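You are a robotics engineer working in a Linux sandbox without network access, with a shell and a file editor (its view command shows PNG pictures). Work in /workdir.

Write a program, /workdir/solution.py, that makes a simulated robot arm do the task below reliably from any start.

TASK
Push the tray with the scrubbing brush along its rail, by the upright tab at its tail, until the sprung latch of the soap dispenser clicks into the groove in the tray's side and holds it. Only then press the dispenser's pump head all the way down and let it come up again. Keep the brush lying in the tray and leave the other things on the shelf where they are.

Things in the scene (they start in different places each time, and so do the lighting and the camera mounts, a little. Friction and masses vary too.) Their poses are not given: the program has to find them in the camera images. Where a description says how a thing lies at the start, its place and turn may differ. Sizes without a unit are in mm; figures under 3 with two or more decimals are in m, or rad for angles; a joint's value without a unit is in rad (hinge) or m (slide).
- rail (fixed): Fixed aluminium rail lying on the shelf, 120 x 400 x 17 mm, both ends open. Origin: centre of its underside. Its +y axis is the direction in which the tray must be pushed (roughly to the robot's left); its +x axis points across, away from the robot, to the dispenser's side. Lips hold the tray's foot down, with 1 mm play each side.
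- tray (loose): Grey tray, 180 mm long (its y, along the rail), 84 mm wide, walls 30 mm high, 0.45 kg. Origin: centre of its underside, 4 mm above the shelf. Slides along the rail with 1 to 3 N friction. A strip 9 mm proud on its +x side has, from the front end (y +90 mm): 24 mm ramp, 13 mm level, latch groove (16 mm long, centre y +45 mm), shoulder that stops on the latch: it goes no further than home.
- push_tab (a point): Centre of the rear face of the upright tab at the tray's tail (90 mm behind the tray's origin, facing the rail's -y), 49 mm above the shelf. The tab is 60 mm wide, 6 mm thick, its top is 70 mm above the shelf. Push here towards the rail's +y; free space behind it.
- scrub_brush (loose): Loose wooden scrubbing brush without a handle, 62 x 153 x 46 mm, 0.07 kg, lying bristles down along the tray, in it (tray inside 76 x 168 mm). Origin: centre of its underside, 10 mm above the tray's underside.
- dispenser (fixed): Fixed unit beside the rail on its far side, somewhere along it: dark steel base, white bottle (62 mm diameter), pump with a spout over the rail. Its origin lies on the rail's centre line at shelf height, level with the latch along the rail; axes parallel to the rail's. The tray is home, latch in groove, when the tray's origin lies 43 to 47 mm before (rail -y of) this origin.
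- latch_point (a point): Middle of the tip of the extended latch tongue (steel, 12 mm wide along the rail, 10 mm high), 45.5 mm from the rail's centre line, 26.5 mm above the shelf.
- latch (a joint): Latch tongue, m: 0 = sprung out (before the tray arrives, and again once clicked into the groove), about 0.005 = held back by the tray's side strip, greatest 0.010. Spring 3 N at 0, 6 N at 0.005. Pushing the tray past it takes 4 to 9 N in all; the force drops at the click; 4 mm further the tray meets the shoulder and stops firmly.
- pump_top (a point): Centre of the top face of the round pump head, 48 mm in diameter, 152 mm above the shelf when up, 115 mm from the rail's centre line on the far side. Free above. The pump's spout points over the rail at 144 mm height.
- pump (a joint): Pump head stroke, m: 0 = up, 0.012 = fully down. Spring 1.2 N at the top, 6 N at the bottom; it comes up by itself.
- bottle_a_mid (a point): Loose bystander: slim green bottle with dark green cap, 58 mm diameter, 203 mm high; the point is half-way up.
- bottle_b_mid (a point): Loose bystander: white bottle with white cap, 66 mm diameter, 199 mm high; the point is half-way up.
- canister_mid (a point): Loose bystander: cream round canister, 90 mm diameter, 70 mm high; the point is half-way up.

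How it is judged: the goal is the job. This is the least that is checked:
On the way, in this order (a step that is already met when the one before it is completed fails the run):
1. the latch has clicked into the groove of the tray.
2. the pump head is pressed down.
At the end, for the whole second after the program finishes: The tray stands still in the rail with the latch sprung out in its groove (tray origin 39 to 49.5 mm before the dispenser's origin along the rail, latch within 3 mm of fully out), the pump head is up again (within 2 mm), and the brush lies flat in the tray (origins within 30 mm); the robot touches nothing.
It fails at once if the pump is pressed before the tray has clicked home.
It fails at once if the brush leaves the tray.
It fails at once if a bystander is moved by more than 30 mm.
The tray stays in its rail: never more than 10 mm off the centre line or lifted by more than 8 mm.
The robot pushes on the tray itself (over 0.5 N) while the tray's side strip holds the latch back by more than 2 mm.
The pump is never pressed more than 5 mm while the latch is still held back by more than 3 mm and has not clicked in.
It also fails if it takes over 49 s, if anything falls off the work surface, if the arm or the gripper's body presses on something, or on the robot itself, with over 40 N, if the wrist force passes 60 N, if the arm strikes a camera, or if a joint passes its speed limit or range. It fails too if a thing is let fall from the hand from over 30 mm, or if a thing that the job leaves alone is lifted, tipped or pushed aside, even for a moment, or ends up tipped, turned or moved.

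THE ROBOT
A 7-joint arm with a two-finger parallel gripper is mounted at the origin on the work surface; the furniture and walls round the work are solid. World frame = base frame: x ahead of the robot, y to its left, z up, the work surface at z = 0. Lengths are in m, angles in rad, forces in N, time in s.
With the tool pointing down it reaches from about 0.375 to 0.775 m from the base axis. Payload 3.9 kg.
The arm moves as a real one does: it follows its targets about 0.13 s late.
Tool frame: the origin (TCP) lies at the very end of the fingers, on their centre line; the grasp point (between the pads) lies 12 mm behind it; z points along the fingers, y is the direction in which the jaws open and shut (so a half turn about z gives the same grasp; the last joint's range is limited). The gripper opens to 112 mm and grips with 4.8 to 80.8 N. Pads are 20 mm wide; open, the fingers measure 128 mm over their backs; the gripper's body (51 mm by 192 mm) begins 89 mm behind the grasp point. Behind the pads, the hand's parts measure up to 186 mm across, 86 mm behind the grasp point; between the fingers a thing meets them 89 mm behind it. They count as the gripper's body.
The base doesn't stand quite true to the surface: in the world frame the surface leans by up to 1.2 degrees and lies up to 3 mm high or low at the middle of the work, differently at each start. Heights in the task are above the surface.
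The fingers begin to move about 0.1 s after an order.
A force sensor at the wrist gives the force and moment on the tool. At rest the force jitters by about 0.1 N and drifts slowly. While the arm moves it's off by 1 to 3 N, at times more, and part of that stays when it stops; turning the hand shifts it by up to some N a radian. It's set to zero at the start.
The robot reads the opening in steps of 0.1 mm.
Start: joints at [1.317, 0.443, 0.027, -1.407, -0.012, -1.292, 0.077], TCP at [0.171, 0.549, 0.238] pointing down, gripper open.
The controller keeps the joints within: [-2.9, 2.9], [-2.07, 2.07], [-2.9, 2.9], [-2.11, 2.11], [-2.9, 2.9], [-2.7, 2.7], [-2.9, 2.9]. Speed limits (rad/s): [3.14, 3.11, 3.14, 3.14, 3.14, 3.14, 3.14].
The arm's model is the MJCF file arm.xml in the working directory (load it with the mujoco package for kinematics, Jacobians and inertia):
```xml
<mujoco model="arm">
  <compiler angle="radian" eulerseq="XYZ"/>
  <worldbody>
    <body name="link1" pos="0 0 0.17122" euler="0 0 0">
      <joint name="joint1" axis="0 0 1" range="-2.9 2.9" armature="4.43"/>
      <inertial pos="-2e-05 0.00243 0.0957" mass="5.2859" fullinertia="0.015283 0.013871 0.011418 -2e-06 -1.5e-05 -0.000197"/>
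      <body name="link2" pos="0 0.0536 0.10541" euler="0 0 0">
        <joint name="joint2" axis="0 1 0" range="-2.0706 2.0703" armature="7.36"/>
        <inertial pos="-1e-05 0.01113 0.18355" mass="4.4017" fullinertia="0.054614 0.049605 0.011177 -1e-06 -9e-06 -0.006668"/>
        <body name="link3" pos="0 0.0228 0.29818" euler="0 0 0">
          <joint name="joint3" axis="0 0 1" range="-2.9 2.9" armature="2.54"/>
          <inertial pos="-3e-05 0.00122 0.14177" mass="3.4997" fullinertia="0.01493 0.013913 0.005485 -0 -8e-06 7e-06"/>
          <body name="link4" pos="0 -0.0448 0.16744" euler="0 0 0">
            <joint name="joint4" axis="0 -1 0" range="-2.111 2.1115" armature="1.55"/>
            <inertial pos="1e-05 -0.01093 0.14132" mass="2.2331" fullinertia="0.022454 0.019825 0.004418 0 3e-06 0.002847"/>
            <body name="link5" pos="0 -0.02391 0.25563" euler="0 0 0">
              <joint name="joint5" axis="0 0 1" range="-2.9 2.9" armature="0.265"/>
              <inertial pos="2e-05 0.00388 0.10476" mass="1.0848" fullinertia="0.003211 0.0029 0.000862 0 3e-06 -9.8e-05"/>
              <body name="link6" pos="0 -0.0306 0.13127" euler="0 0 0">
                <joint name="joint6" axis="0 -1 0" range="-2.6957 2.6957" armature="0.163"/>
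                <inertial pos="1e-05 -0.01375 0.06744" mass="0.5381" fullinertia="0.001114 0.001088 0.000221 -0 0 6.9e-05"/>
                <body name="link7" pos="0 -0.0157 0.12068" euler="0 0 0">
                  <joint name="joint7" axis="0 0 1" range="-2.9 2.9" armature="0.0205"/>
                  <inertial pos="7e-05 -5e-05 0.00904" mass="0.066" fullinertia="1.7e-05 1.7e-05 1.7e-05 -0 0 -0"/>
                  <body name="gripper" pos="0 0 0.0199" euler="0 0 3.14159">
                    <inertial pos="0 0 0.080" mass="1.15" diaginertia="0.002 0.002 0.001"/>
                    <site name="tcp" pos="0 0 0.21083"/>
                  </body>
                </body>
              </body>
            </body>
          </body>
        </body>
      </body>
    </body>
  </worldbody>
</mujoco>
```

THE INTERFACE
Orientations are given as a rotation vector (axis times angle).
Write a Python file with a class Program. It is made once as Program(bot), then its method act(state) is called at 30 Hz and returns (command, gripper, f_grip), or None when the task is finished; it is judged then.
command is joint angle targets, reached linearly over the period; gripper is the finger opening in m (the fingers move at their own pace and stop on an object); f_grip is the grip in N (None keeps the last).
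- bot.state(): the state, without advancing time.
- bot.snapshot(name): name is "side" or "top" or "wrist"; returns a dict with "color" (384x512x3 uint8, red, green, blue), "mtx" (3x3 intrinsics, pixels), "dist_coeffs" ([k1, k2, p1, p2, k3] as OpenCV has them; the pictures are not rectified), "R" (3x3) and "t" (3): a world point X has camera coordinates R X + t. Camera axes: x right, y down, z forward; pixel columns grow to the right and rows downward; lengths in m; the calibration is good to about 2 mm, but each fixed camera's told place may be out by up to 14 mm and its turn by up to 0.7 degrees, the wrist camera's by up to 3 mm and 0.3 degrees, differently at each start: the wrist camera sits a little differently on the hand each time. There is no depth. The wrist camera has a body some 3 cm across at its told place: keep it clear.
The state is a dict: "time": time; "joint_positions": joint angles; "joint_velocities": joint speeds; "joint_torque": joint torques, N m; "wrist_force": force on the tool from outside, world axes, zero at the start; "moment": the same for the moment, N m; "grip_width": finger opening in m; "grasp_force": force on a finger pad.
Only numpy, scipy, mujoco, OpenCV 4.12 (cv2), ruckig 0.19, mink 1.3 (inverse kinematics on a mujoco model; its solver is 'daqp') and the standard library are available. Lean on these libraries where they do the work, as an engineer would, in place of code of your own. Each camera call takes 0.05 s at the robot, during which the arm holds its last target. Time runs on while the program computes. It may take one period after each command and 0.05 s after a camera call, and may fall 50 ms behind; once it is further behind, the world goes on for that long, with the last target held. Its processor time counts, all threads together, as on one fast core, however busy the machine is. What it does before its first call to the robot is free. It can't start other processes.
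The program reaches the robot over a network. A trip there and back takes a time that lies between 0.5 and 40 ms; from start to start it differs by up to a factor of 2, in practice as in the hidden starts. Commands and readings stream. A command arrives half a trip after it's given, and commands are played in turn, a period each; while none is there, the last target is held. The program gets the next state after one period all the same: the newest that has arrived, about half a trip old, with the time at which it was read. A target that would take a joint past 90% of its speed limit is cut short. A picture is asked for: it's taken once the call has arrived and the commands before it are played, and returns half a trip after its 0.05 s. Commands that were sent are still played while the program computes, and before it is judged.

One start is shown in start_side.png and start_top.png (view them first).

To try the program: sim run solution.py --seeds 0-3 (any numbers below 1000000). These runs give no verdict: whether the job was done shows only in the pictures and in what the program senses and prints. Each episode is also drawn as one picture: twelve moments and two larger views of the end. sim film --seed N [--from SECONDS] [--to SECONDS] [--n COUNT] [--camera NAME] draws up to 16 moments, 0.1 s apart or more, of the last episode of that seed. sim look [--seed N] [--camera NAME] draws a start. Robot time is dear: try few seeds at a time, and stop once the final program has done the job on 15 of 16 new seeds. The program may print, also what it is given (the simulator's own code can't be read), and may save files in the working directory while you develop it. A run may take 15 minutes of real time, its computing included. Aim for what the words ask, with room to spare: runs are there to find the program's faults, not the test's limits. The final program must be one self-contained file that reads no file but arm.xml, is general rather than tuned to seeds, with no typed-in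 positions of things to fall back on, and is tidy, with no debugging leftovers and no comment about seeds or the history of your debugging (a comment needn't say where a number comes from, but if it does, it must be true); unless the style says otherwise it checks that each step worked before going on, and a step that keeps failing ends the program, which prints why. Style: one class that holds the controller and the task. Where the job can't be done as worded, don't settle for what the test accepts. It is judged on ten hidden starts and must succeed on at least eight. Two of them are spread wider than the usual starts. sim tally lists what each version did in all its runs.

View /workdir/start_side.png

View /workdir/start_top.png

```bash
cd /workdir; ls -la; cat arm.xml | head -60; sim --help; nproc; python -V
```

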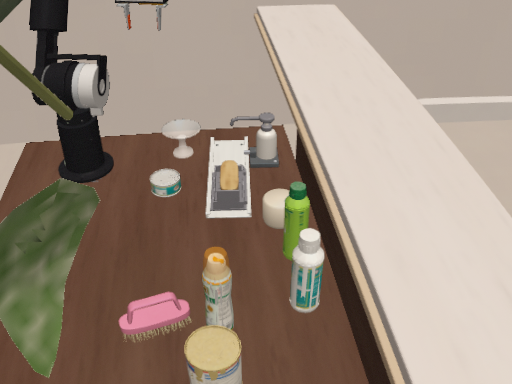

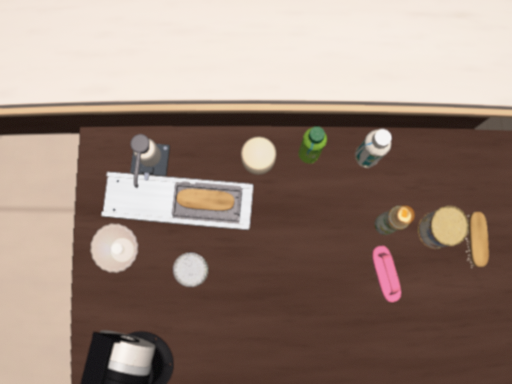

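```text
total 428
drwxr-xr-x  3 agent agent   4096 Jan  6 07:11 .
drwxr-xr-x 23 root  root    4096 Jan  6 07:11 ..
-rw-r--r--  1 agent agent   2406 Jan  1  1970 arm.xml
drwxr-xr-x  2 agent agent   4096 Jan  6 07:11 pics
-rw-r--r--  1 agent agent 225561 Jan  1  1970 start_side.png
-rw-r--r--  1 agent agent 189500 Jan  1  1970 start_top.png
<mujoco model="arm">
  <compiler angle="radian" eulerseq="XYZ"/>
  <worldbody>
    <body name="link1" pos="0 0 0.17122" euler="0 0 0">
      <joint name="joint1" axis="0 0 1" range="-2.9 2.9" armature="4.43"/>
      <inertial pos="-2e-05 0.00243 0.0957" mass="5.2859" fullinertia="0.015283 0.013871 0.011418 -2e-06 -1.5e-05 -0.000197"/>
      <body name="link2" pos="0 0.0536 0.10541" euler="0 0 0">
        <joint name="joint2" axis="0 1 0" range="-2.0706 2.0703" armature="7.36"/>
        <inertial pos="-1e-05 0.01113 0.18355" mass="4.4017" fullinertia="0.054614 0.049605 0.011177 -1e-06 -9e-06 -0.006668"/>
        <body name="link3" pos="0 0.0228 0.29818" euler="0 0 0">
          <joint name="joint3" axis="0 0 1" range="-2.9 2.9" armature="2.54"/>
          <inertial pos="-3e-05 0.00122 0.14177" mass="3.4997" fullinertia="0.01493 0.013913 0.005485 -0 -8e-06 7e-06"/>
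          <body name="link4" pos="0 -0.0448 0.16744" euler="0 0 0">
            <joint name="joint4" axis="0 -1 0" range="-2.111 2.1115" armature="1.55"/>
            <inertial pos="1e-05 -0.01093 0.14132" mass="2.2331" fullinertia="0.022454 0.019825 0.004418 0 3e-06 0.002847"/>
            <body name="link5" pos="0 -0.02391 0.25563" euler="0 0 0">
              <joint name="joint5" axis="0 0 1" range="-2.9 2.9" armature="0.265"/>
              <inertial pos="2e-05 0.00388 0.10476" mass="1.0848" fullinertia="0.003211 0.0029 0.000862 0 3e-06 -9.8e-05"/>
              <body name="link6" pos="0 -0.0306 0.13127" euler="0 0 0">
                <joint name="joint6" axis="0 -1 0" range="-2.6957 2.6957" armature="0.163"/>
                <inertial pos="1e-05 -0.01375 0.06744" mass="0.5381" fullinertia="0.001114 0.001088 0.000221 -0 0 6.9e-05"/>
                <body name="link7" pos="0 -0.0157 0.12068" euler="0 0 0">
                  <joint name="joint7" axis="0 0 1" range="-2.9 2.9" armature="0.0205"/>
                  <inertial pos="7e-05 -5e-05 0.00904" mass="0.066" fullinertia="1.7e-05 1.7e-05 1.7e-05 -0 0 -0"/>
                  <body name="gripper" pos="0 0 0.0199" euler="0 0 3.14159">
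                    <inertial pos="0 0 0.080" mass="1.15" diaginertia="0.002 0.002 0.001"/>
                    <site name="tcp" pos="0 0 0.21083"/>
                  </body>
                </body>
              </body>
            </body>
          </body>
        </body>
      </body>
    </body>
  </worldbody>
</mujoco>usage: sim [-h] {run,look,film,tally} ...

positional arguments:
  {run,look,film,tally}

options:
  -h, --help            show this help message and exit
4
Python 3.13.15
```

```bash
cd /workdir; sim run --help; sim look --help; sim film --help; ls pics; for s in 1 2 3 4 5 6; do sim look --seed $s; done; sim look --seed 1 --camera wrist; ls pics
```

```text
usage: sim run [-h] [--seeds SEEDS] [--film] program

positional arguments:
  program

options:
  -h, --help     show this help message and exit
  --seeds SEEDS
  --film
usage: sim look [-h] [--seed SEED] [--camera CAMERA]

options:
  -h, --help       show this help message and exit
  --seed SEED
  --camera CAMERA
usage: sim film [-h] [--seed SEED] [--from START] [--to STOP] [--n N]
                [--camera CAMERA]

options:
  -h, --help       show this help message and exit
  --seed SEED
  --from START
  --to STOP
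  --n N
  --camera CAMERA
picture: /workdir/pics/look_1.png
picture: /workdir/pics/look_2.png
picture: /workdir/pics/look_3.png
picture: /workdir/pics/look_4.png
picture: /workdir/pics/look_5.png
picture: /workdir/pics/look_6.png
picture: /workdir/pics/look_7.png
look_1.png
look_2.png
look_3.png
look_4.png
look_5.png
look_6.png
look_7.png
```

View /workdir/pics/look_1.png

View /workdir/pics/look_2.png

View /workdir/pics/look_7.png

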